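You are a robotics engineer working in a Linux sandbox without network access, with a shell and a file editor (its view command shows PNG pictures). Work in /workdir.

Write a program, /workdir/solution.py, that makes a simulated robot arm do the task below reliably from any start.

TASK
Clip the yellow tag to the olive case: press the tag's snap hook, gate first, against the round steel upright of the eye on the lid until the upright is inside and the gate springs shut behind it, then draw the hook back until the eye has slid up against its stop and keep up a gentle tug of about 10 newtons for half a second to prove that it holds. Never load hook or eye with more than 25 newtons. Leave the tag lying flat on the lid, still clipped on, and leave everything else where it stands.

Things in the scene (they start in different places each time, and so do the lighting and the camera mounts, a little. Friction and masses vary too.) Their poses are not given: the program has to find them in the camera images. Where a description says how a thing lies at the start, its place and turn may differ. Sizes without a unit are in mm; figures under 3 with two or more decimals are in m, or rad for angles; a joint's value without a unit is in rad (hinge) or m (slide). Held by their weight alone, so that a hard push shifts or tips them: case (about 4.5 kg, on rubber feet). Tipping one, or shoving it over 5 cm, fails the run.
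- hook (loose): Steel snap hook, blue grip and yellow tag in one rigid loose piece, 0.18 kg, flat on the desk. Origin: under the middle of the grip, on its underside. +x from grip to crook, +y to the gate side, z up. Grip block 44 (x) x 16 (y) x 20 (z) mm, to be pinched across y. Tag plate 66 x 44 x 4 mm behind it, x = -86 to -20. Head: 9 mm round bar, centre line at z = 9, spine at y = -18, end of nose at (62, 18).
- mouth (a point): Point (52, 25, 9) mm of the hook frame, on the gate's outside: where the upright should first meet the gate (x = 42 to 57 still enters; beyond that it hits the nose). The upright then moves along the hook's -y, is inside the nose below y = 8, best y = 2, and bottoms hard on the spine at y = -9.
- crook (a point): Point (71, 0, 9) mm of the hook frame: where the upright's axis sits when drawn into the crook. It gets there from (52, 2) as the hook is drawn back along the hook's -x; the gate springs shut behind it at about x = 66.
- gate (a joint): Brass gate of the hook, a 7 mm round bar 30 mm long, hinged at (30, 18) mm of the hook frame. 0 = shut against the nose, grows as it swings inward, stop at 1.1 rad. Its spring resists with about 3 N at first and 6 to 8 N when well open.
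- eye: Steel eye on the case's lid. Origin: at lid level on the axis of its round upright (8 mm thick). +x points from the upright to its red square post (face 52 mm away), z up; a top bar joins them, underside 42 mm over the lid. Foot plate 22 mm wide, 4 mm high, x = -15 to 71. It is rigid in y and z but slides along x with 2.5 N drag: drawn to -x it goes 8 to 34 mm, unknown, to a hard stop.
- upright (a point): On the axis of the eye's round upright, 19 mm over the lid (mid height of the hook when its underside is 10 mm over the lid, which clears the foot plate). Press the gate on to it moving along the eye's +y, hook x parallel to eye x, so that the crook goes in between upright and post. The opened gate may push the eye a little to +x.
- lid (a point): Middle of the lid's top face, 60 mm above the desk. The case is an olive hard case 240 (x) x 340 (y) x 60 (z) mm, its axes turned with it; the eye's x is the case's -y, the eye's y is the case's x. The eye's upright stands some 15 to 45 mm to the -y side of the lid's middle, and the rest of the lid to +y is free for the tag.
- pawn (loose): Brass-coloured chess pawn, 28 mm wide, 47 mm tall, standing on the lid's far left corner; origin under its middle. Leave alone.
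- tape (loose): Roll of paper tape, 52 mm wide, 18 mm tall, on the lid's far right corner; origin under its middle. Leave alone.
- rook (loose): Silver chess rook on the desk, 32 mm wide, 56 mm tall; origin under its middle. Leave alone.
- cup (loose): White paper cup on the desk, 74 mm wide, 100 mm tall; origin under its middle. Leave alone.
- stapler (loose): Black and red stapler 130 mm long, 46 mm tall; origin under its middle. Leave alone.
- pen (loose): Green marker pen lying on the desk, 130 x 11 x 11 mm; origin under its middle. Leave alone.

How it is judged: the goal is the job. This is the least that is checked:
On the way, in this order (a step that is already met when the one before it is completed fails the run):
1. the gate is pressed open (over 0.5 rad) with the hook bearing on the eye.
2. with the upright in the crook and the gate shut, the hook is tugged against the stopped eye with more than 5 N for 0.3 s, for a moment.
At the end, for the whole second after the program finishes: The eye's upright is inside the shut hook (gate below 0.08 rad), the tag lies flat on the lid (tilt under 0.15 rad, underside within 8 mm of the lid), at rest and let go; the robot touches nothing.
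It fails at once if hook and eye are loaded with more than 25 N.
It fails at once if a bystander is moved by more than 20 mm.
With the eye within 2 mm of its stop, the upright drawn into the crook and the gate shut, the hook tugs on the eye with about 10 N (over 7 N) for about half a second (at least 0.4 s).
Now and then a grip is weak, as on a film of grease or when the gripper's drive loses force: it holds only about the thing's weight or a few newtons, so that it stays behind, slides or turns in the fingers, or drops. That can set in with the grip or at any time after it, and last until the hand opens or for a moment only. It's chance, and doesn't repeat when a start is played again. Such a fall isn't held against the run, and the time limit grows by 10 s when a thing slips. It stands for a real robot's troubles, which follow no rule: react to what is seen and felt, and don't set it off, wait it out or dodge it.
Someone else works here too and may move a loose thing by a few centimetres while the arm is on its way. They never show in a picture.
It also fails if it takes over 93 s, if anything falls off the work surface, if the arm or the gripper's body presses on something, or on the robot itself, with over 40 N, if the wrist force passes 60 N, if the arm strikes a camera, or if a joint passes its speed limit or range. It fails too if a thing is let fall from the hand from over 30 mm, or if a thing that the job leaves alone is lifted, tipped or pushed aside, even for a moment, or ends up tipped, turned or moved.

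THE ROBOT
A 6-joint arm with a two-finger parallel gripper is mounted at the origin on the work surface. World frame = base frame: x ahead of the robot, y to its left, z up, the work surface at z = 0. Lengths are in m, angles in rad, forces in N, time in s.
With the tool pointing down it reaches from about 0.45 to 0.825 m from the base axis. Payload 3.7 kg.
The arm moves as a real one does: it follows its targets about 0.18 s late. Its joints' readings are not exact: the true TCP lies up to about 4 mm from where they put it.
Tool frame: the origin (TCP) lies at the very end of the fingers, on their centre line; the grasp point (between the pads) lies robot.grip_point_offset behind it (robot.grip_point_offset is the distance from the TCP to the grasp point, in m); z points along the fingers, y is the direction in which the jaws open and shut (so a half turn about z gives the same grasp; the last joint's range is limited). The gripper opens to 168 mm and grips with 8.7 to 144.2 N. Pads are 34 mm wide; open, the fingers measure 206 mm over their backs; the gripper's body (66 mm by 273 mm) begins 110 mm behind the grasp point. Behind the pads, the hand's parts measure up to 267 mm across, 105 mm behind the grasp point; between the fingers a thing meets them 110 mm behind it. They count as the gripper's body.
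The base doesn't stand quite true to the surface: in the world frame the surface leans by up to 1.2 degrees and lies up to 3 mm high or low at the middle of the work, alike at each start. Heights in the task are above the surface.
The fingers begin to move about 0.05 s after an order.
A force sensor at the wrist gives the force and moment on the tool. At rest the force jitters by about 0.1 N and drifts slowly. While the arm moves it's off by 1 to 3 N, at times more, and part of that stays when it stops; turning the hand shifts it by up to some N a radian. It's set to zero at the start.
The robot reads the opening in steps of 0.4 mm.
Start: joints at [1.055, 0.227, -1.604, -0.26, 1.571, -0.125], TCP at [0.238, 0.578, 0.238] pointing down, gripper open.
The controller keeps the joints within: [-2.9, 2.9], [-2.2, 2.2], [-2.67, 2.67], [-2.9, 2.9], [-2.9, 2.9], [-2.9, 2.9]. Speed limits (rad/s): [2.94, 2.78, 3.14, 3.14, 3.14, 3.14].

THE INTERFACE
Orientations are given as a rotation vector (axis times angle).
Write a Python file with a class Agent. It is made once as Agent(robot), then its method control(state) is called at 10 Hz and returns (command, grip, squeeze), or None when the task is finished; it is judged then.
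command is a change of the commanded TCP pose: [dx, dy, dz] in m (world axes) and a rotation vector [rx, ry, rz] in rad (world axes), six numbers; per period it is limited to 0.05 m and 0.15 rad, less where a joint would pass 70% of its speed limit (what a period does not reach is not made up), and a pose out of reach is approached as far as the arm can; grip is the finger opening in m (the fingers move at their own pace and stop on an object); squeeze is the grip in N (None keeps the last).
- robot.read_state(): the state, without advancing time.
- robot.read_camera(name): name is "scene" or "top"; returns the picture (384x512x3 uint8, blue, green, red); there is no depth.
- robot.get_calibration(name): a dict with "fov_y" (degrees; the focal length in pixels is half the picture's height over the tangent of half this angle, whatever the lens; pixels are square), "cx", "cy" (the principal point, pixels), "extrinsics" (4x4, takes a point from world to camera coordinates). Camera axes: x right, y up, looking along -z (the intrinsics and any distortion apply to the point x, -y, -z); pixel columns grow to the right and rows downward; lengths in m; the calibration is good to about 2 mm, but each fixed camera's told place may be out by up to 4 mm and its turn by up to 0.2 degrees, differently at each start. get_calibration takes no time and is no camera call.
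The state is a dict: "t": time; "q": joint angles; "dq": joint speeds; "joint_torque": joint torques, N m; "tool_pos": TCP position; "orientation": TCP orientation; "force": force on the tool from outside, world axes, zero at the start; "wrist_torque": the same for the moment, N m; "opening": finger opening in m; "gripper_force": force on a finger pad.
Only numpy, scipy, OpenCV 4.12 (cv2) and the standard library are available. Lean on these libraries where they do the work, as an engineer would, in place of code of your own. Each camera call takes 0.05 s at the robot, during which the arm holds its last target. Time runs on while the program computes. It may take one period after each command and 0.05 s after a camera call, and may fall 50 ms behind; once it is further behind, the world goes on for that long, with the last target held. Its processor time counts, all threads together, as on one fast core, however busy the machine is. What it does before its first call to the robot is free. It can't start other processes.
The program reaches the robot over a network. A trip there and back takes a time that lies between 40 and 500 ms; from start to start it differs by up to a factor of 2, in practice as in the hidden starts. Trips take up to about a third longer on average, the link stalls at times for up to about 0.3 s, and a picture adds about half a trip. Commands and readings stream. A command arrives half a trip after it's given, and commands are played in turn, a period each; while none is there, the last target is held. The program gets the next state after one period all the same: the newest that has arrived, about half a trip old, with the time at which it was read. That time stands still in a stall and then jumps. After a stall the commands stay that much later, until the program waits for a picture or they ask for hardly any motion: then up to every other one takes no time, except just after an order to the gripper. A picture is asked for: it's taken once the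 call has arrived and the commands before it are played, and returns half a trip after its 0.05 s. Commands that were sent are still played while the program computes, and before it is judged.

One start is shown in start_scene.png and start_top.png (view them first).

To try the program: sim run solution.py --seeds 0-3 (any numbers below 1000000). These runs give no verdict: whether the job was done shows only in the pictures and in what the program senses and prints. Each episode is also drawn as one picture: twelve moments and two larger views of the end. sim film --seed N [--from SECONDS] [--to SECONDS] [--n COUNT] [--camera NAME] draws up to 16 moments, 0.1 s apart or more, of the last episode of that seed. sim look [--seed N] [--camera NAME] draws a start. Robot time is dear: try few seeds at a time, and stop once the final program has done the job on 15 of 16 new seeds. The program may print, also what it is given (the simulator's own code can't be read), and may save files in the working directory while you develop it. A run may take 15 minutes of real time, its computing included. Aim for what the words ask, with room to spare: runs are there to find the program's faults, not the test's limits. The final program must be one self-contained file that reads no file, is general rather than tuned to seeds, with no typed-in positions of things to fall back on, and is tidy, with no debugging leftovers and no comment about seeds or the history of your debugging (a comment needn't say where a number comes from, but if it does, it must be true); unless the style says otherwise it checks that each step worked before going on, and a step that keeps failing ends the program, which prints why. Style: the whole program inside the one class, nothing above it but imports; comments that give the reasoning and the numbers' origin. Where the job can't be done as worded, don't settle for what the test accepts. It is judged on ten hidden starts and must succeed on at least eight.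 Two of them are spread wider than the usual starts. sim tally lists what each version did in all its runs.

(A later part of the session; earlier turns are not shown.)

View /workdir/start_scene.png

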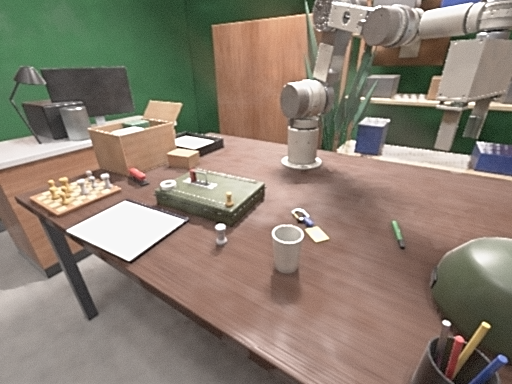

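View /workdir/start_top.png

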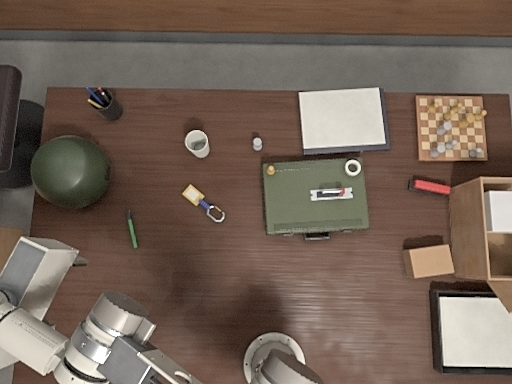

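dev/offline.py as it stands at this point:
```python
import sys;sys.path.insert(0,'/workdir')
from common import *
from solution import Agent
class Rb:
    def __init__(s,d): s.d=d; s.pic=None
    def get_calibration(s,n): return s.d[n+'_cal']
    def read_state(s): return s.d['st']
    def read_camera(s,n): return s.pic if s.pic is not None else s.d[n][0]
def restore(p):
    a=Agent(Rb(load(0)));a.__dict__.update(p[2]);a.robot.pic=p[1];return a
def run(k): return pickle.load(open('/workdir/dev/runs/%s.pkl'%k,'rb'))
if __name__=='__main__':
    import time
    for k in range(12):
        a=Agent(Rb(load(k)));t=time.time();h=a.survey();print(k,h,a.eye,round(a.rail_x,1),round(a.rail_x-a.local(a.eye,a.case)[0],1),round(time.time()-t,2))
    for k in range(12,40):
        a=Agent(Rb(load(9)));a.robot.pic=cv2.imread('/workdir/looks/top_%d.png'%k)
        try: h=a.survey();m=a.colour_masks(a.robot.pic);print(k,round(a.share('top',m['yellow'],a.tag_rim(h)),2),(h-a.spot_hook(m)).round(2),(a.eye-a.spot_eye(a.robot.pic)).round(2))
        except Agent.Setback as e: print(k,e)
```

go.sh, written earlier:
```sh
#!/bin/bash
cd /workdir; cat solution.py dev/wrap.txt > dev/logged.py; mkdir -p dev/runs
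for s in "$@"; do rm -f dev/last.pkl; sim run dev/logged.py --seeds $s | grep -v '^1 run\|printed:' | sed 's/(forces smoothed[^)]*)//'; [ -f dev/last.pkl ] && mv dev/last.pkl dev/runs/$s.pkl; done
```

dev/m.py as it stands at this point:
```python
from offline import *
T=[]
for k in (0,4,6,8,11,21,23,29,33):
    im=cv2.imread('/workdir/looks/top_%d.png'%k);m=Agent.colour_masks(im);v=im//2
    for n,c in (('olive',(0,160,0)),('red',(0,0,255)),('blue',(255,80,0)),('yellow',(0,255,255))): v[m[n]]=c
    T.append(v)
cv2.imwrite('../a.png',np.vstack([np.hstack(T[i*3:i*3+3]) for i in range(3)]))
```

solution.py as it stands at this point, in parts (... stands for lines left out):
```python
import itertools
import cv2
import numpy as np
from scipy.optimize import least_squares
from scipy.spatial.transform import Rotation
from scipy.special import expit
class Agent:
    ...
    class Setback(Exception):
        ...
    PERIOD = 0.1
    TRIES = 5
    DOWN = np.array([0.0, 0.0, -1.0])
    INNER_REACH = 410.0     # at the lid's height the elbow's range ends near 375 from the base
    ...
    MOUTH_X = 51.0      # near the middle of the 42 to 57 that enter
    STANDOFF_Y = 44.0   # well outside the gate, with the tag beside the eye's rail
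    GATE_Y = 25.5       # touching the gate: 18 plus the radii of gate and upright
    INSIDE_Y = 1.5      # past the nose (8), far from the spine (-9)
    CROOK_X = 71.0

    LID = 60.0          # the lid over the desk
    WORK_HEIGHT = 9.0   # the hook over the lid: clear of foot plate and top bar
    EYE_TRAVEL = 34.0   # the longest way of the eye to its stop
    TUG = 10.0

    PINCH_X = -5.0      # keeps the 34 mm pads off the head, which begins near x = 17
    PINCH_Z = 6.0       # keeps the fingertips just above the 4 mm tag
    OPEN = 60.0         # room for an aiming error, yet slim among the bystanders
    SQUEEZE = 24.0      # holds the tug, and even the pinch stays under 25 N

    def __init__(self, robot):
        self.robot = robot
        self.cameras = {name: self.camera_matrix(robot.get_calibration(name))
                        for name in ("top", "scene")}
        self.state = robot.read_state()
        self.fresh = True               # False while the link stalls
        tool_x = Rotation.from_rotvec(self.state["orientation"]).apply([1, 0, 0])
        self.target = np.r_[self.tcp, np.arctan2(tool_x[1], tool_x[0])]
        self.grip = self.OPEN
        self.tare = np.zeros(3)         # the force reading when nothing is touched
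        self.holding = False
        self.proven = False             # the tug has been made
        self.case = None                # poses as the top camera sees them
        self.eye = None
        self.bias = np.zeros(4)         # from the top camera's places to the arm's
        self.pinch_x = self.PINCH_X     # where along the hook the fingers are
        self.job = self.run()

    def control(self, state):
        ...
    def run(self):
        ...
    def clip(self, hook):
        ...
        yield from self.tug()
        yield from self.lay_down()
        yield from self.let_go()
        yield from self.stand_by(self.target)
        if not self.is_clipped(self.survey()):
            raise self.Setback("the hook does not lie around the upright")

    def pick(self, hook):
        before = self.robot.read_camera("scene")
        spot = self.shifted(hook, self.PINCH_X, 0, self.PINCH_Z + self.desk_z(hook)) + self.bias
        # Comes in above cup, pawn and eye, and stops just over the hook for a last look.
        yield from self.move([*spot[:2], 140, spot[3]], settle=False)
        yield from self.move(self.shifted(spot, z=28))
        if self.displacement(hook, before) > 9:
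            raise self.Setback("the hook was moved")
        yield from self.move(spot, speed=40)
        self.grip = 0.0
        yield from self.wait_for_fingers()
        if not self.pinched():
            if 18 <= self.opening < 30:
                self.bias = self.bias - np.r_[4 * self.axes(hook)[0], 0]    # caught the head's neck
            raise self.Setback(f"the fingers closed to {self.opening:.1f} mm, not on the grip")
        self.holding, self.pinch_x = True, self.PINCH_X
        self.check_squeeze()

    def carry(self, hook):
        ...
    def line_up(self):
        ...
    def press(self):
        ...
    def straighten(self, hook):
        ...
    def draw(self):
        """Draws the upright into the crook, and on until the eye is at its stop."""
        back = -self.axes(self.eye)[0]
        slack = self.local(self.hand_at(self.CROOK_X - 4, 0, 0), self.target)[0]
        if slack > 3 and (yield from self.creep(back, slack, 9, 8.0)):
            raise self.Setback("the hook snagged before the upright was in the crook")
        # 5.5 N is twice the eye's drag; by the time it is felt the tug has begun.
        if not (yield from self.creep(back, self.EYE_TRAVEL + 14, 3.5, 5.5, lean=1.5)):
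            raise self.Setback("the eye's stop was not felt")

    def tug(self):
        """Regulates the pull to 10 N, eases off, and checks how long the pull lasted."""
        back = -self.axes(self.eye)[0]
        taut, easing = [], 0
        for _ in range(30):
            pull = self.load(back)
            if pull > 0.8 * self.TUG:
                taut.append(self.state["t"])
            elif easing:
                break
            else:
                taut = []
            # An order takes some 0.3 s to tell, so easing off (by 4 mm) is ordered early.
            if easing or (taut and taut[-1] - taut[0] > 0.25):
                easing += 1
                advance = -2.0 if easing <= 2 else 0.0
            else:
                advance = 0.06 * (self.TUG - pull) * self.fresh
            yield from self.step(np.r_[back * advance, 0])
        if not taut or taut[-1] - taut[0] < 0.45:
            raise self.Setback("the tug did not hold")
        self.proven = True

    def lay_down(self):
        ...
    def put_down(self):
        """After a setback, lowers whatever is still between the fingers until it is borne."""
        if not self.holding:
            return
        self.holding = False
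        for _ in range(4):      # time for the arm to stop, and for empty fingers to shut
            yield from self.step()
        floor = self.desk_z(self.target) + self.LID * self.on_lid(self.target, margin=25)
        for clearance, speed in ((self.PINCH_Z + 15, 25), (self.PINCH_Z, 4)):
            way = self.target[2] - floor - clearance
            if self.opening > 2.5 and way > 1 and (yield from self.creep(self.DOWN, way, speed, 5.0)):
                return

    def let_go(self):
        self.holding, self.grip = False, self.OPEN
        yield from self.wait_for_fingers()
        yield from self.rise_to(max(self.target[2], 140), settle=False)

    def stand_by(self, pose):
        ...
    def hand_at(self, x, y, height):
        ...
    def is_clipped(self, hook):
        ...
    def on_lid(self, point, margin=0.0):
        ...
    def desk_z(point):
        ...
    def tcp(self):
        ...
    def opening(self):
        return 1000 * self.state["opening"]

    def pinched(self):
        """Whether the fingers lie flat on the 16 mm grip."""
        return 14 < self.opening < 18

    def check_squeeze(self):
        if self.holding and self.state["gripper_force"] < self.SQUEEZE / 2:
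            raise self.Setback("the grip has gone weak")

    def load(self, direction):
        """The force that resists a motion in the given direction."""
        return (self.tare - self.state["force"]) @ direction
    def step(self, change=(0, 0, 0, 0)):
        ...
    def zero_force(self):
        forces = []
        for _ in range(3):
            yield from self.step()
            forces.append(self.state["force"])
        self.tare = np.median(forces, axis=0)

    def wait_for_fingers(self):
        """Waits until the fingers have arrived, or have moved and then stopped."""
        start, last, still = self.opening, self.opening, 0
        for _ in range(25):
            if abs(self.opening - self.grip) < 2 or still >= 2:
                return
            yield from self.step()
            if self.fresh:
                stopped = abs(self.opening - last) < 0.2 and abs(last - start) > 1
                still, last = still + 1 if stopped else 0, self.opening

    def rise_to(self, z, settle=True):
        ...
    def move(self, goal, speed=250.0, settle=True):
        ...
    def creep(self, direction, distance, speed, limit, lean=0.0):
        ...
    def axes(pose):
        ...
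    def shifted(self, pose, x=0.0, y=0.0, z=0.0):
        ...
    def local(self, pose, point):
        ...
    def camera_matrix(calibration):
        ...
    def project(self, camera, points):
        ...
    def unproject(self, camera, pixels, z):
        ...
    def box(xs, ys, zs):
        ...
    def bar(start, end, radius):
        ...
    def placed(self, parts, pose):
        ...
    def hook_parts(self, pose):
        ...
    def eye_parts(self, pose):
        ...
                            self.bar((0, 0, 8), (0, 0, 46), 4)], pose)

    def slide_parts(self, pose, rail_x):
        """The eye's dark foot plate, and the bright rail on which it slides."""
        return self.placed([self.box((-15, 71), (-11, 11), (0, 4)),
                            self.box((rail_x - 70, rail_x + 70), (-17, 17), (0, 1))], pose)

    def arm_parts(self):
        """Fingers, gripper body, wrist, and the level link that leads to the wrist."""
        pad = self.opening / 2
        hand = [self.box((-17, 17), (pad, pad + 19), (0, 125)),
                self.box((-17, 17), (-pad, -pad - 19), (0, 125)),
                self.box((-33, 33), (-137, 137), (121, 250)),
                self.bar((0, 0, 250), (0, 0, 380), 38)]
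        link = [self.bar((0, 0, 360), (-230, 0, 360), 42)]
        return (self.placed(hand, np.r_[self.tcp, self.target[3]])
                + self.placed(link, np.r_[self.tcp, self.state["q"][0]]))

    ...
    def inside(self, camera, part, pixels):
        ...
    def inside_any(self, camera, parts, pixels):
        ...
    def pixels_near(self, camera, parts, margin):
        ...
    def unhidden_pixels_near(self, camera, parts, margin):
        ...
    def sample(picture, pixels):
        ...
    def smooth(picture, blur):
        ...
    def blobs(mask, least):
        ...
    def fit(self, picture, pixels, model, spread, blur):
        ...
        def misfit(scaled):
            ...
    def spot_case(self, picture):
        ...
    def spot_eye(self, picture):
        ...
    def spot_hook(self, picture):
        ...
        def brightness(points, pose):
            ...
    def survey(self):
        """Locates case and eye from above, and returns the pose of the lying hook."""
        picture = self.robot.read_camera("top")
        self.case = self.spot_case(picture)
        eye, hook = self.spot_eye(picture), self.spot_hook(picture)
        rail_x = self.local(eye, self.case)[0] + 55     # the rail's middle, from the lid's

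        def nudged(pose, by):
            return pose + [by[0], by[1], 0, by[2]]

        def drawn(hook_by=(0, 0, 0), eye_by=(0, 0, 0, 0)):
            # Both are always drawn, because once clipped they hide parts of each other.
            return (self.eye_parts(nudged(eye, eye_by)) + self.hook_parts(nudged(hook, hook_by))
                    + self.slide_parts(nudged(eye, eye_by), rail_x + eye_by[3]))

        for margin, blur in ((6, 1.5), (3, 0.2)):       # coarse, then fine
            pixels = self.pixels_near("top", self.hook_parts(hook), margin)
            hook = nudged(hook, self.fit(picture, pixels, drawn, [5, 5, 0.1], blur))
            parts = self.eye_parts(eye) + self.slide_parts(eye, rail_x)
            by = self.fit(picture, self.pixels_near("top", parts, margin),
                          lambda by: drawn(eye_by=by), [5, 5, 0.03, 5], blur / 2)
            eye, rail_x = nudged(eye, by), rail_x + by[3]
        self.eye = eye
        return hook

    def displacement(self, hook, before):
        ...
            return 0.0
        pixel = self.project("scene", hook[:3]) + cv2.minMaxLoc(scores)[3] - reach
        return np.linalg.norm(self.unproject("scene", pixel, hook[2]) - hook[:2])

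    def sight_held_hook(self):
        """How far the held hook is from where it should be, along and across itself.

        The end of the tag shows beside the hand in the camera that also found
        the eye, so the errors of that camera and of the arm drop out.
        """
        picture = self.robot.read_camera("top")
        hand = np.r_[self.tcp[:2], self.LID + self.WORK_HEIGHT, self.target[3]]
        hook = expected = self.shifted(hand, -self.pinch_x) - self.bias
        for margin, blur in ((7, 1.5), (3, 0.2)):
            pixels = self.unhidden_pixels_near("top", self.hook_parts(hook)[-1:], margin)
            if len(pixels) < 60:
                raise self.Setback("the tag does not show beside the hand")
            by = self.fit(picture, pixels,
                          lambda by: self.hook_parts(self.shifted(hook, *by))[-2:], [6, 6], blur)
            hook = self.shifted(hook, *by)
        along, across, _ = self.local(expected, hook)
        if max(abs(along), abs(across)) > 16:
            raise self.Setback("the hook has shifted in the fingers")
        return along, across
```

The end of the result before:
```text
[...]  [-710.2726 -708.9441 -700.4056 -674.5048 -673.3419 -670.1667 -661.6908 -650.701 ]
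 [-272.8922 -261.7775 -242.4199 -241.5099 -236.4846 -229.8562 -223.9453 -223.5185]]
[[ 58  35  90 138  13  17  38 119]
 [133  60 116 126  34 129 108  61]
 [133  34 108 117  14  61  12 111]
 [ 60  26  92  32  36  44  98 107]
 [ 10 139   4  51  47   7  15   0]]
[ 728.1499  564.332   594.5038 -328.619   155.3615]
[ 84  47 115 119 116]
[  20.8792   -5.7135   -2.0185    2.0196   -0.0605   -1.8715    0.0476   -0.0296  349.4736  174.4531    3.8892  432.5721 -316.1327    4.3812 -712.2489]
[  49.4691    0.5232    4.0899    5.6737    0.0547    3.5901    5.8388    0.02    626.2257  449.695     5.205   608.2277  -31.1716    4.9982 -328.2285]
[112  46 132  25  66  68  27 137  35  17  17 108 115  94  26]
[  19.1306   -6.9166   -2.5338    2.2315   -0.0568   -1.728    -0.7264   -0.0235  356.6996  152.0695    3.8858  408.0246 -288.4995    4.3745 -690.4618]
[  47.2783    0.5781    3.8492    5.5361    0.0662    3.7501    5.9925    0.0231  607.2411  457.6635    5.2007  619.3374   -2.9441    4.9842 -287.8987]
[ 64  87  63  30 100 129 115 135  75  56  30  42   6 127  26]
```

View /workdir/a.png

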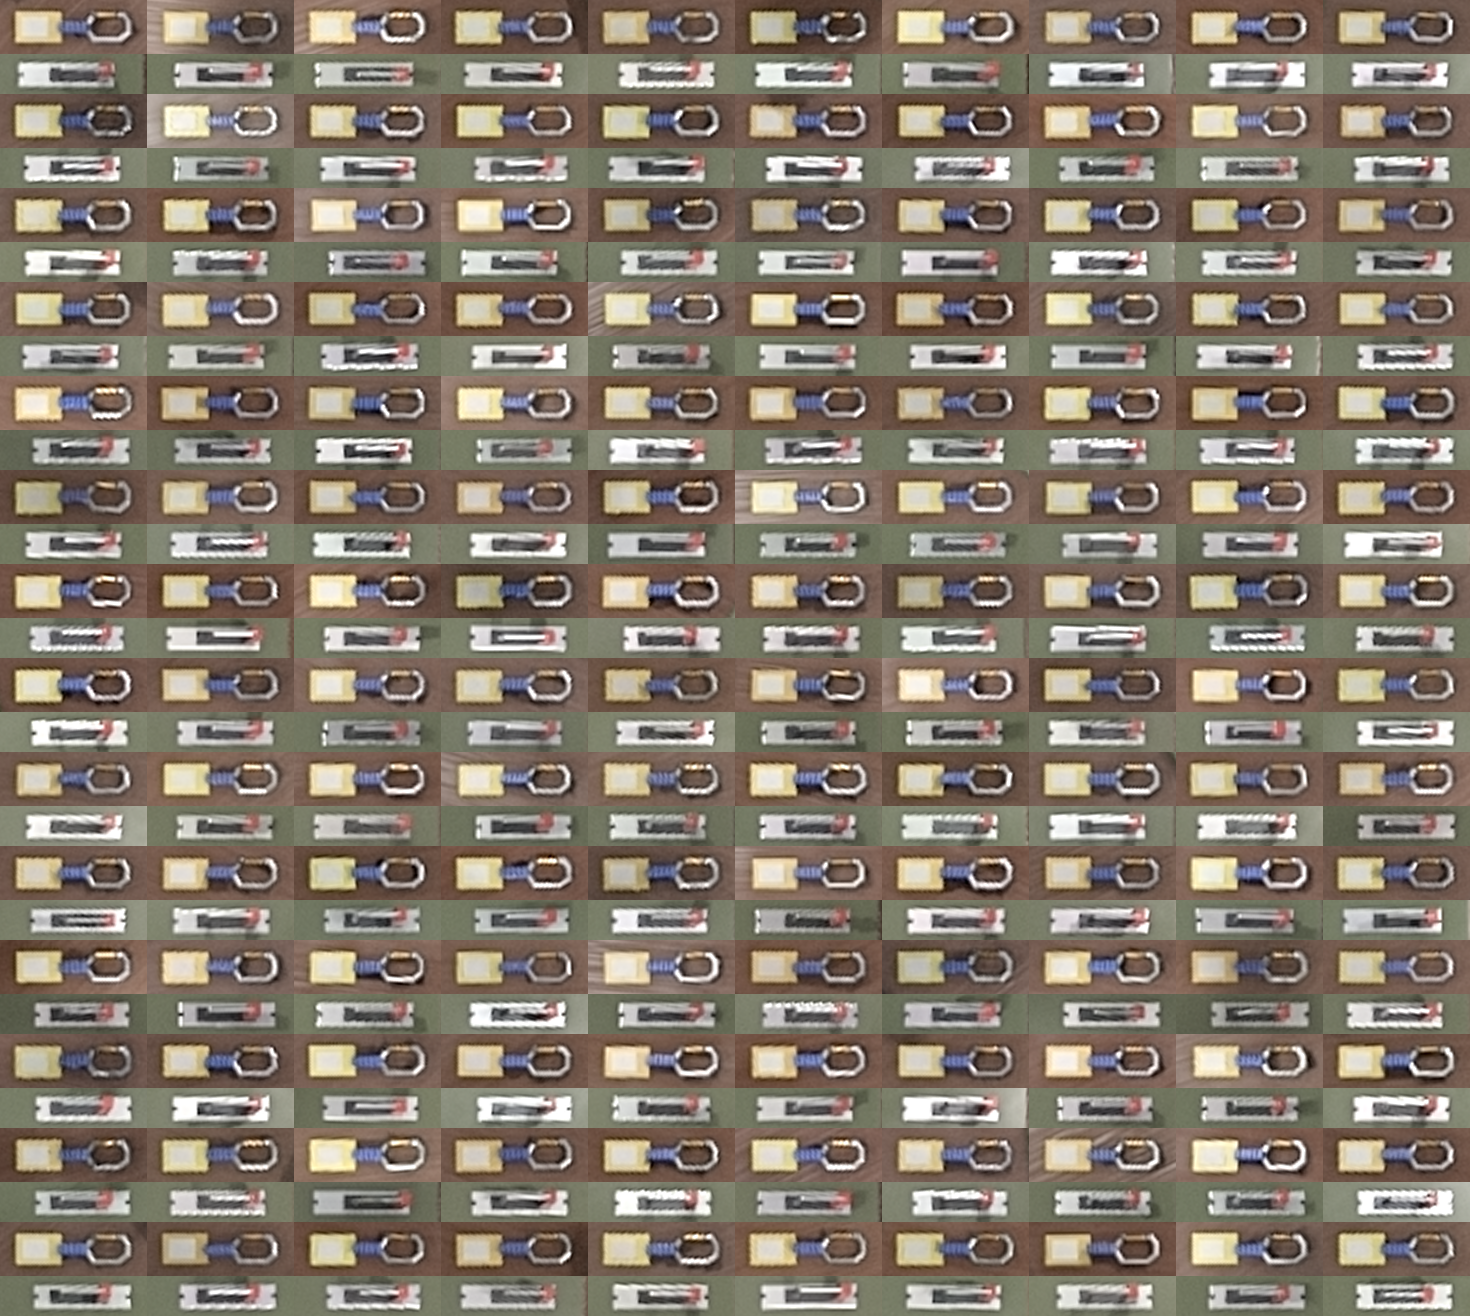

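```bash
cd /workdir; cat > dev/fault.txt <<'E'

Logged = Agent
class Agent(Logged):
    n=0; stage=0
    def control(s, st):
        if s.stage==1: st=dict(st,opening=.0161,gripper_force=24.)
        out=Logged.control(s,st)
        if out is None: return None
        if s.stage==0 and s.log[-1][0].startswith(PHASE):
            s.n+=1
            if s.n>AFTER: s.stage=1; print('%.1f TEST FAULT'%st['t'])
        if s.stage==1:
            if out[1]>0: s.stage=2
            else: return out[0],.0175,out[2]
        return out
E
cat > dev/gof.sh <<'E'
#!/bin/bash
cd /workdir; (cat solution.py dev/wrap.txt; echo "PHASE='$2';AFTER=$3"; cat dev/fault.txt) > dev/faulty.py
rm -f dev/last.pkl; sim run dev/faulty.py --seeds $1 | grep -v '^1 run\|printed:' | sed 's/(forces smoothed[^)]*)//'; [ -f dev/last.pkl ] && mv dev/last.pkl dev/runs/$1.pkl
E
chmod +x dev/gof.sh; dev/go.sh 146 | tee /tmp/o; grep -q Traceback /tmp/o || { dev/gof.sh 166 press 42; dev/gof.sh 98 draw 45; dev/gof.sh 133 press 62; }
```

```text
seed 146: ran (47.9 s, 0.39 s of it while the program computed)
  peaks : {'wrist_N': 10.9, 'joint_speed': 0.4}
    0.0 survey hook [546.14 329.75   0.     4.04] eye [ 590.01 -291.34   60.      4.81] u [456.67 423.24] eye from lid middle 44.0
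    2.1 survey hook [546.2  329.74   0.     4.04] eye [ 590.03 -291.28   60.      4.81] u [456.68 423.13] eye from lid middle 43.8
    16.4 held [5.13 4.92] touch dz 0.8
    46.1 survey hook [ 580.22 -190.07   60.      4.82] eye [ 588.26 -261.38   60.      4.79] u [71.77  0.15] eye from lid middle 13.9
    Done: the tag is clipped on, tugged and lying on the lid.
    stand_by@0:2.2N pick@2:2.8N carry@8:3.8N line_up@13:4.5N press@16:7.9N draw@23:7.5N tug@37:10.3N lay_down@37:7.9N let_go@42:4.9N stand_by@43:4.1N @46:1.6N bias [-4.89 -0.49]
    tug [ 5.3  5.4  7.4  8.4  8.6  9.5 10.  10.  10.2 10.2  7.8]
seed 146 drawn, picture: /workdir/pics/film_30_146.png
seed 166: stopped at 93.01 s: out of time (93.01 s, 0.69 s of it while the program computed)
  peaks : {'wrist_N': 10.72, 'joint_speed': 0.31}; upsets: ['hook was moved 27 mm at 3.0 s']
    0.0 survey hook [492.22 438.99   0.     4.87] eye [ 557.09 -242.93   60.      4.75] u [683.48 -45.59] eye from lid middle 44.7
    1.8 survey hook [492.2  439.01   0.     4.87] eye [ 557.09 -242.91   60.      4.75] u [683.49 -45.46] eye from lid middle 44.7
    disp 24.9
    Setback at 5.5 s: the hook was moved.
    8.6 survey hook [478.27 461.71   0.     4.87] eye [ 557.1  -242.94   60.      4.75] u [708.17 -35.28] eye from lid middle 44.8
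    Setback at 14.3 s: the grip has gone weak.
    18.3 survey hook [478.59 461.82   0.     4.88] eye [ 557.09 -242.92   60.      4.75] u [707.83 -42.42] eye from lid middle 44.7
    33.2 held [2.88 1.13] touch dz -0.4
    37.6 TEST FAULT
    Setback at 55.9 s: the eye's stop was not felt.
    63.1 survey hook [ 551.69 -178.59   60.      4.75] eye [ 558.32 -251.09   60.      4.73] u [72.7  4. ] eye from lid middle 52.8
seed 166 drawn, picture: /workdir/pics/film_31_166.png
seed 98: ran (78.68 s, 0.69 s of it while the program computed)
  peaks : {'wrist_N': 12.02, 'joint_speed': 0.34}; upsets: ['hook was moved 30 mm at 3.2 s']
    0.0 survey hook [406.16 380.6    0.     4.41] eye [ 520.54 -262.2    60.      4.88] u [581.04 297.77] eye from lid middle 29.0
    1.9 survey hook [406.21 380.64   0.     4.41] eye [ 520.54 -262.25   60.      4.88] u [581.09 297.87] eye from lid middle 29.6
    disp 27.5
    Setback at 5.7 s: the hook was moved.
    8.8 survey hook [433.35 392.91   0.     4.41] eye [ 520.54 -262.24   60.      4.88] u [600.58 275.91] eye from lid middle 29.2
    24.0 held [4.68 3.02] touch dz 0.6
    35.7 TEST FAULT
    Setback at 47.1 s: the eye's stop was not felt.
    54.9 survey hook [ 509.23 -188.47   60.      4.87] eye [ 520.65 -256.99   60.      4.86] u [69.47  0.78] eye from lid middle 23.9
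    76.8 survey hook [ 509.61 -177.17   60.      4.86] eye [ 518.36 -246.19   60.      4.87] u [69.55 -1.53] eye from lid middle 12.7
    Done: the tag is clipped on, tugged and lying on the lid.
    stand_by@0:2.7N pick@2:3.2N let_go@6:1.9N stand_by@7:2.3N pick@9:3.2N carry@15:4.3N line_up@20:5.1N press@24:6.9N draw@31:3.3N put_down@47:2.3N let_go@51:2.3N stand_by@52:4.6N pick@55:3.7N straighten@62:3.5N draw@63:6.0N tug@68:12.0N lay_down@69:6.9N let_go@73:10.8N stand_by@74:4.0N @77:2.3N bias [-2.98 -0.5 ]
    tug [ 5.8  6.7  7.9  9.5 10.7 11.6 11.6 11.9 11.8 11.8  6.8]
seed 98 drawn, picture: /workdir/pics/film_32_98.png
seed 133: ran (78.57 s, 0.42 s of it while the program computed)
  peaks : {'wrist_N': 13.56, 'joint_speed': 0.36}; upsets: ['hook was moved 21 mm at 1.7 s']
    0.0 survey hook [498.94 308.65   0.     4.08] eye [ 457.2  -104.13   60.      4.94] u [357.69 210.21] eye from lid middle 37.0
    2.1 survey hook [494.92 288.3    0.     4.08] eye [ 457.16 -103.94   60.      4.94] u [338.65 201.46] eye from lid middle 36.3
    16.7 held [7.86 6.36] touch dz 1.3
    23.2 TEST FAULT
    Setback at 40.5 s: the eye's stop was not felt.
    47.4 survey hook [446.69 -51.86  60.     5.01] eye [ 459.84 -115.79   60.      4.95] u [64.97 -6.19] eye from lid middle 48.6
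    76.8 survey hook [435.64 -10.52  60.     4.94] eye [452.04 -79.82  60.     4.93] u [71.21  0.15] eye from lid middle 11.4
    Done: the tag is clipped on, tugged and lying on the lid.
    stand_by@0:2.5N pick@2:3.2N carry@8:3.7N line_up@13:5.5N press@17:7.6N draw@25:5.1N put_down@40:2.2N let_go@44:2.1N stand_by@45:3.9N pick@47:3.2N straighten@53:2.5N draw@55:6.9N tug@68:12.7N lay_down@69:7.4N let_go@73:15.9N stand_by@74:4.1N @77:2.0N bias [-6.2  -1.44]
    tug [ 6.7  7.2  7.7  9.3 10.2 11.1 11.9 12.3 12.3 12.1  7.3]
seed 133 drawn, picture: /workdir/pics/film_33_133.png
```

```bash
cd /workdir; python3 - <<'E'
s=open('solution.py').read()
def rep(a,b):
    global s
    assert s.count(a)==1,(s.count(a),a); s=s.replace(a,b)
rep('''        self.grip = 0.0
        yield from self.wait_for_fingers()
''','''        yield from self.set_fingers(0.0)
        if self.pinched() and not self.squeezing():
            # The hook has not left its place, so a weak grip can be renewed on the spot.
            yield from self.set_fingers(self.OPEN / 2)
            yield from self.set_fingers(0.0)
''')
rep('''        self.holding, self.grip = False, self.OPEN
        yield from self.wait_for_fingers()
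''','''        self.holding = False
        yield from self.set_fingers(self.OPEN)
''')
rep('''    def wait_for_fingers(self):
        """Waits until the fingers have arrived, or have moved and then stopped."""
''','''    def set_fingers(self, opening):
        """Orders an opening and waits until the fingers are there, or have moved and stopped."""
        self.grip = opening
''')
rep('''    def check_squeeze(self):
        if self.holding and self.state["gripper_force"] < self.SQUEEZE / 2:''','''    def squeezing(self):
        return self.state["gripper_force"] > self.SQUEEZE / 2

    def check_squeeze(self):
        if self.holding and not self.squeezing():''')
a=s.index("        # 5.5 N is twice");b=s.index('    def tug')
s=s[:a]+'''        # A hook that slides in the fingers feels just like the eye's drag, so it is looked at
        # between legs. Five legs cover the eye's 34 mm and what the gate has pushed it forward.
        for _ in range(5):
            if self.sight_held_hook()[0] > 6:
                raise self.Setback("the hook slides in the fingers")
            # 5.5 N is twice the drag; by the time it is felt the tug has begun.
            if (yield from self.creep(back, 13, 4, 5.5, lean=1.3)):
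                return
        raise self.Setback("the eye's stop was not felt")

'''+s[b:]
rep('''    EYE_TRAVEL = 34.0   # the longest way of the eye to its stop
''','')
rep('''        self.eye = None
''','''        self.eye = None
        self.rail_x = None              # the middle of the eye's rail, in the eye's frame
''')
rep('''        self.eye = eye
''','''        self.eye, self.rail_x = eye, rail_x
''')
rep('''            # Both are always drawn, because once clipped they hide parts of each other.
            return (self.eye_parts(nudged(eye, eye_by)) + self.hook_parts(nudged(hook, hook_by))
                    + self.slide_parts(nudged(eye, eye_by), rail_x + eye_by[3]))
''','''            return self.all_parts(nudged(hook, hook_by), nudged(eye, eye_by), rail_x + eye_by[3])
''')
rep('''    def arm_parts(self):''','''    def all_parts(self, hook, eye, rail_x):
        """Hook and eye together, since they may hide parts of each other."""
        return self.eye_parts(eye) + self.hook_parts(hook) + self.slide_parts(eye, rail_x)

    def arm_parts(self):''')
rep('''        The end of the tag shows beside the hand in the camera that also found
        the eye, so the errors of that camera and of the arm drop out.''','''        At least one of its ends shows beside the hand in the camera that also
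        found the eye, so the errors of that camera and of the arm drop out.''')
a=s.index("        for margin, blur in ((7, 1.5)");b=s.index('        along, across, _ = self.local(expected')
s=s[:a]+'''
        def drawn(by):
            return self.all_parts(self.shifted(hook, *by), self.eye, self.rail_x)

        for margin, blur in ((7, 1.5), (3, 0.2)):       # coarse, then fine
            parts = self.hook_parts(hook)
            # The bright tag is the better mark; the head is added when little of it shows.
            if len(self.unhidden_pixels_near("top", parts[-1:], 0)) > 60:
                parts = parts[-1:]
            pixels = self.unhidden_pixels_near("top", parts, margin)
            if len(pixels) < 40:
                raise self.Setback("the hook does not show beside the hand")
            hook = self.shifted(hook, *self.fit(picture, pixels, drawn, [6, 6], blur))
'''+s[b:]
open('solution.py','w').write(s)
E
cd dev; cat > x.py <<'E'
from offline import *
R=[]
for k in range(280):
    a=Agent(Rb(load(9)));im=cv2.imread('/workdir/looks/top_%d.png'%k);a.case=a.spot_case(im);a.eye=a.spot_eye(im);h=a.spot_hook(im);p=a.hand_at(50,44,9)
    R.append([-p[1],np.hypot(*p[:2]),-a.local(a.eye,h)[0]])
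R=np.array(R);print(np.sort(R,0)[:10].T.round(),np.argsort(R,0)[:10].T,sep='\n')
E
python3 x.py
```

```text
[[-57. -35. -31. -29. -21. -20. -18. -15. -12.  -8.]
 [372. 383. 396. 398. 400. 401. 404. 405. 410. 411.]
 [285. 302. 310. 316. 322. 323. 329. 329. 332. 334.]]
[[204 218 198  12  52 277  99 102 279 188]
 [182 203 230 133 165 279 156  34 108 142]
 [196 204 266 218 227 170 119 145 110 132]]
```

```bash
cd /workdir; sed -i "s/print('%.1f held'%s.state\['t'\],np.array(v),'touch dz %.1f'%(s.target\[2\]-s.hand_at(50,42,9)\[2\]))/print('%.1f held'%s.state['t'],np.round(v,1),end='; ')/" dev/wrap.txt; dev/go.sh 204 | tee /tmp/o; grep -q Traceback /tmp/o || dev/go.sh 182 218; cd dev; cat > h2.py <<'E'
from offline import *
T=[]
for k in sys.argv[1:]:
  for p in [p for p in run(k)['pics'] if p[0]=='top' and p[2]['holding']][:4]:
    a=restore(p)
    try: v=a.sight_held_hook()
    except Agent.Setback as e: print(k,e);v=(0,0)
    hook=a.shifted(a.shifted(np.r_[a.tcp[:2],69,a.target[3]],-a.pinch_x)-a.bias,*v)
    c=a.project('top',hook[:3]).astype(int)-[36,24];im=cv2.resize(p[1][c[1]:c[1]+48,c[0]:c[0]+76],None,fx=5,fy=5,interpolation=cv2.INTER_CUBIC)
    for q in a.hook_parts(hook): cv2.polylines(im,[cv2.convexHull(((a.project('top',q[0])-c+.5)*5-.5).round().astype(np.int32))],True,(0,0,255))
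    for u in a.unhidden_pixels_near('top',a.hook_parts(hook),3): cv2.circle(im,tuple(int(x) for x in (u-c)*5+2),0,(255,0,0))
    cv2.putText(im,k,(5,25),0,.8,(255,255,255));T.append(im)
T+=[T[0]*0]*3;cv2.imwrite('../a.png',np.vstack([np.hstack(T[i*4:i*4+4]) for i in range(len(T)//4)]))
E
python3 h2.py 204 182 218
```

View /workdir/a.png

```text
seed 204: ran (39.59 s, 0.38 s of it while the program computed)
  peaks : {'wrist_N': 10.62, 'joint_speed': 0.44}
    0.0 survey hook [499.28 288.63   0.     5.18] eye [528.44 -17.97  60.     4.55] u [ 286.56 -112.87] eye from lid middle 18.3
    2.3 survey hook [499.31 288.62   0.     5.18] eye [528.44 -17.98  60.     4.55] u [ 286.56 -112.85] eye from lid middle 18.4
    15.9 held [-1.   5.5]; 25.2 held [-1.4 -0.6]; 28.6 held [-2.5 -2. ]; 37.9 survey hook [541.64  61.04  60.     4.56] eye [530.87  -9.54  60.     4.53] u [71.39  0.14] eye from lid middle 9.5
    Done: the tag is clipped on, tugged and lying on the lid.
    stand_by@0:3.1N pick@2:2.3N carry@8:3.8N line_up@12:10.2N press@16:7.3N draw@23:6.3N tug@30:10.1N lay_down@30:8.0N let_go@34:8.5N stand_by@36:5.3N @38:2.7N bias [-5.41  0.88]
    tug [ 5.2  6.2  7.3  8.2  9.1  9.4  9.8  9.9 10.   7.9]
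seed 204 drawn, picture: /workdir/pics/film_34_204.png
seed 182: ran (45.43 s, 0.39 s of it while the program computed)
  peaks : {'wrist_N': 12.74, 'joint_speed': 0.28}
    0.0 survey hook [375.78 257.69   0.     4.79] eye [418.84 -95.38  60.     4.59] u [355.3   16.52] eye from lid middle 41.1
    2.2 survey hook [375.82 257.7    0.     4.79] eye [418.84 -95.39  60.     4.59] u [355.31  16.79] eye from lid middle 41.0
    16.1 held [2.2 2.7]; 25.3 held [-1.3 -0.1]; 28.8 held [-1.4 -0.1]; 32.4 held [-1.   0.1]; 43.7 survey hook [430.86   3.65  60.     4.6 ] eye [422.65 -66.81  60.     4.59] u [70.94 -0.19] eye from lid middle 12.1
    Done: the tag is clipped on, tugged and lying on the lid.
    stand_by@0:3.5N pick@2:2.9N carry@8:4.4N line_up@12:14.6N press@16:7.5N draw@23:5.8N tug@35:10.9N lay_down@36:7.5N let_go@40:10.9N stand_by@41:4.5N @44:2.1N bias [-2.64  0.31]
    tug [ 5.7  6.6  8.1  9.  10.  10.3 10.7 10.7  7.5]
seed 182 drawn, picture: /workdir/pics/film_35_182.png
seed 218: ran (42.29 s, 0.38 s of it while the program computed)
  peaks : {'wrist_N': 11.92, 'joint_speed': 0.28}; upsets: ['hook was moved 30 mm at 1.8 s']
    0.0 survey hook [464.62 287.42   0.     4.78] eye [508.4  -33.35  60.     4.67] u [322.88  23.53] eye from lid middle 28.0
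    2.1 survey hook [479.19 260.68   0.     4.77] eye [508.41 -33.34  60.     4.67] u [295.25  11.29] eye from lid middle 30.2
    15.5 held [2.1 3.7]; 24.9 held [-0.9 -0. ]; 28.4 held [-0.9 -0.3]; 40.5 survey hook [513.37  55.64  60.     4.67] eye [510.1  -16.23  60.     4.65] u [71.94  0.1 ] eye from lid middle 10.8
    Done: the tag is clipped on, tugged and lying on the lid.
    stand_by@0:2.3N pick@2:4.3N carry@8:5.1N line_up@12:14.4N press@16:6.7N draw@23:6.6N tug@32:10.7N lay_down@33:4.6N let_go@37:9.9N stand_by@38:5.3N @41:2.2N bias [-3.7   0.17]
    tug [ 5.1  6.6  7.3  9.   9.1  9.8 10.2 10.5 10.4  8.2]
seed 218 drawn, picture: /workdir/pics/film_36_218.png
```

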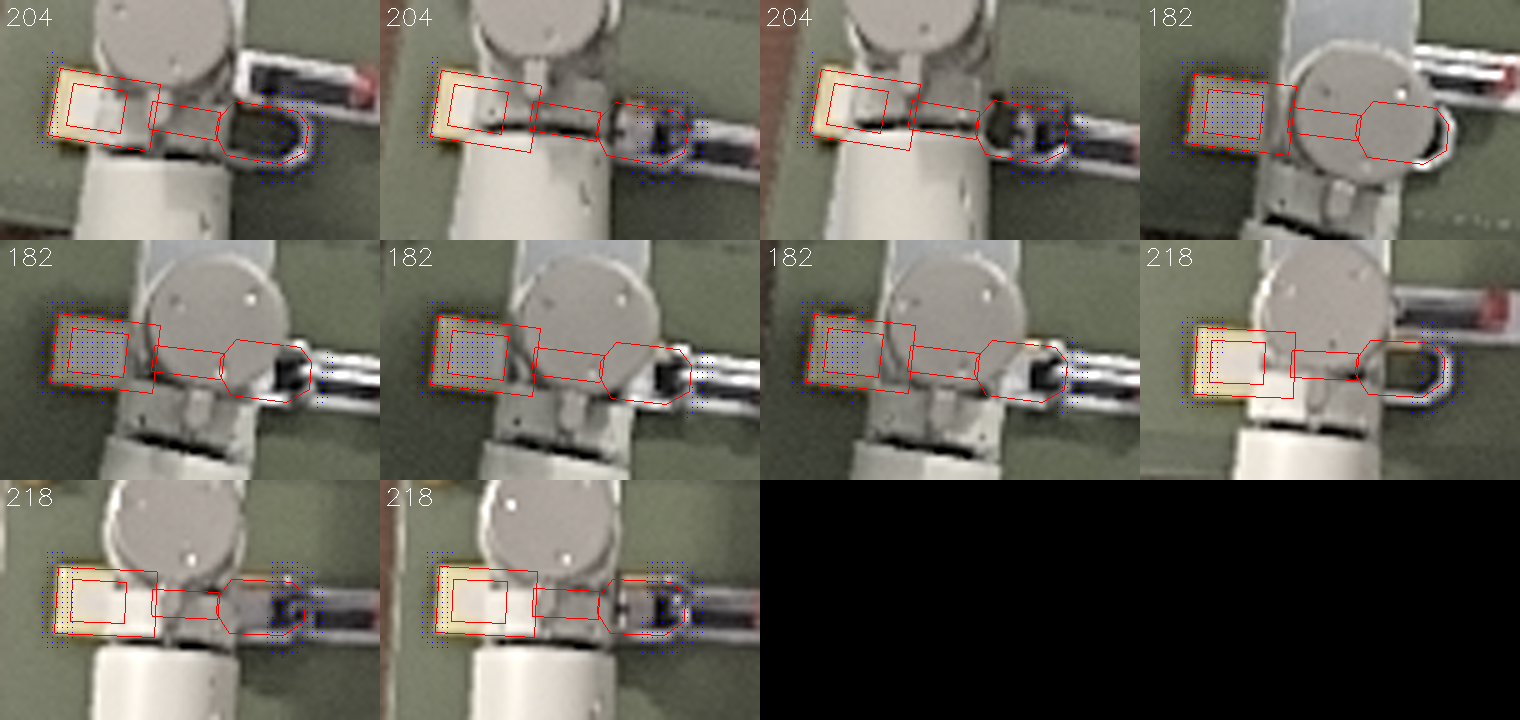

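```bash
cd /workdir; python3 - <<'E'
s=open('solution.py').read()
def rep(a,b):
    global s
    assert s.count(a)==1,(s.count(a),a); s=s.replace(a,b)
rep("hand = np.r_[self.tcp[:2], self.LID","hand = np.r_[self.target[:2], self.LID")
rep('''    def pick(self, hook):
''','''    def pick(self, hook):
        if not self.on_lid(hook) and any(self.on_lid(self.shifted(hook, x)) for x in (-65, 65)):
            raise self.Setback("the hook leans on the case, where the fingers would strike the lid")
''')
rep('''        taut, easing = [], 0
''','''        taut, easing, peak = [], 0, 0.0     # taut: the times of an unbroken pull over 8 N
''')
rep('''            pull = self.load(back)
''','''            pull = self.load(back)
            peak = max(peak, pull)
''')
rep('''            else:
                advance = 0.06''','''            else:
                # The arm yields about 1 mm to 5 N, so this is a third of the way per period.
                advance = 0.06''')
rep('''        self.proven = True
''','''        print(f"The hook held: {taut[-1] - taut[0]:.1f} s over 8 N, {peak:.1f} N at most.")
        self.proven = True
''')
open('solution.py','w').write(s)
E
dev/gof.sh 196 press 8 | tee /tmp/o; grep -q Traceback /tmp/o || dev/gof.sh 84 draw 50
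```

```text
seed 196: ran (74.75 s, 0.54 s of it while the program computed)
  peaks : {'wrist_N': 11.59, 'joint_speed': 0.36}; upsets: ['hook was moved 32 mm at 3.8 s']
    0.0 survey hook [502.86 147.69   0.     3.95] eye [ 539.02 -141.86   60.      4.97] u [185.08 225.58] eye from lid middle 32.0
    2.3 survey hook [503.11 147.77   0.     3.95] eye [ 539.02 -141.96   60.      4.97] u [185.64 225.33] eye from lid middle 31.9
    disp 26.9
    Setback at 6.3 s: the hook was moved.
    9.7 survey hook [534.44 140.67   0.     3.96] eye [ 539.01 -141.94   60.      4.97] u [202.51 197.17] eye from lid middle 31.8
    24.1 held [6.2 3.4]; 25.2 TEST FAULT
    Setback at 28.4 s: the gate did not meet the upright.
    33.2 survey hook [ 485.24 -106.82   60.      4.69] eye [ 538.96 -141.92   60.      4.97] u [33.88 54.5 ] eye from lid middle 32.1
    46.6 held [-0.5 -0.3]; 56.0 held [-0.2  0.3]; 59.6 held [0.1 0.4]; 63.1 held [0.2 0.4]; The hook held: 0.6 s over 8 N, 10.4 N at most.
    72.9 survey hook [516.22 -53.71  60.     4.96] eye [ 535.   -123.4    60.      4.95] u [72.17  0.89] eye from lid middle 13.0
    Done: the tag is clipped on, tugged and lying on the lid.
    stand_by@0:2.5N pick@2:2.4N let_go@6:3.1N stand_by@8:3.0N pick@10:2.8N carry@16:3.7N line_up@21:4.0N press@24:2.4N put_down@28:6.9N let_go@29:13.7N stand_by@31:4.0N pick@33:3.8N carry@40:3.3N line_up@43:12.8N press@47:7.6N draw@54:5.6N tug@64:10.6N lay_down@65:6.4N let_go@69:11.8N stand_by@71:4.3N @73:1.9N bias [-3.02 -0.79]
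    tug [ 5.5  6.6  7.4  8.6  9.1  9.5 10.1 10.4 10.3 10.3  6.4]
seed 196 drawn, picture: /workdir/pics/film_37_196.png
seed 84: ran (83.6 s, 0.76 s of it while the program computed)
  peaks : {'wrist_N': 11.23, 'joint_speed': 0.44}
    0.0 survey hook [575.21 378.73   0.     5.16] eye [ 548.42 -245.49   60.      4.62] u [ 550.35 -295.78] eye from lid middle 26.8
    2.1 survey hook [575.24 378.73   0.     5.16] eye [ 548.41 -245.41   60.      4.62] u [ 550.16 -295.96] eye from lid middle 26.7
    17.4 held [-0.8  5.9]; 26.8 held [-0.2 -0.1]; 30.1 TEST FAULT
    30.4 held [ 1.2 -0.5]; 34.0 held [14.6 -0. ]; Setback at 34.0 s: the hook slides in the fingers.
    41.6 survey hook [ 555.6  -168.19   60.      4.63] eye [ 549.69 -239.24   60.      4.61] u [71.29  0.16] eye from lid middle 20.5
    49.8 held [-0.7  0.7]; 53.3 held [ 7.7 -0.4]; Setback at 53.3 s: the hook slides in the fingers.
    60.1 survey hook [ 552.73 -167.68   60.      4.55] eye [ 549.12 -238.73   60.      4.62] u [70.7   7.91] eye from lid middle 19.9
    68.6 held [-1.3 -0.5]; 72.3 held [-0.5 -0.6]; The hook held: 0.6 s over 8 N, 10.6 N at most.
    81.7 survey hook [ 557.24 -161.72   60.      4.63] eye [ 550.22 -231.54   60.      4.62] u [70.16 -1.53] eye from lid middle 12.8
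    Done: the tag is clipped on, tugged and lying on the lid.
    stand_by@0:2.8N pick@2:3.5N carry@8:4.3N line_up@14:12.3N press@17:7.5N draw@25:3.1N put_down@34:2.5N let_go@37:2.9N stand_by@39:3.8N pick@42:3.8N straighten@49:3.3N draw@50:2.4N put_down@53:5.1N let_go@56:5.5N stand_by@57:3.2N pick@60:5.2N straighten@67:4.6N draw@69:7.8N tug@73:10.8N lay_down@74:6.3N let_go@77:11.6N stand_by@79:6.3N @82:2.3N bias [-5.88  0.52]
    tug [ 5.4  7.8  7.9  8.3  8.9  9.5  9.9 10.4 10.6 10.6  6.3]
seed 84 drawn, picture: /workdir/pics/film_38_84.png
```

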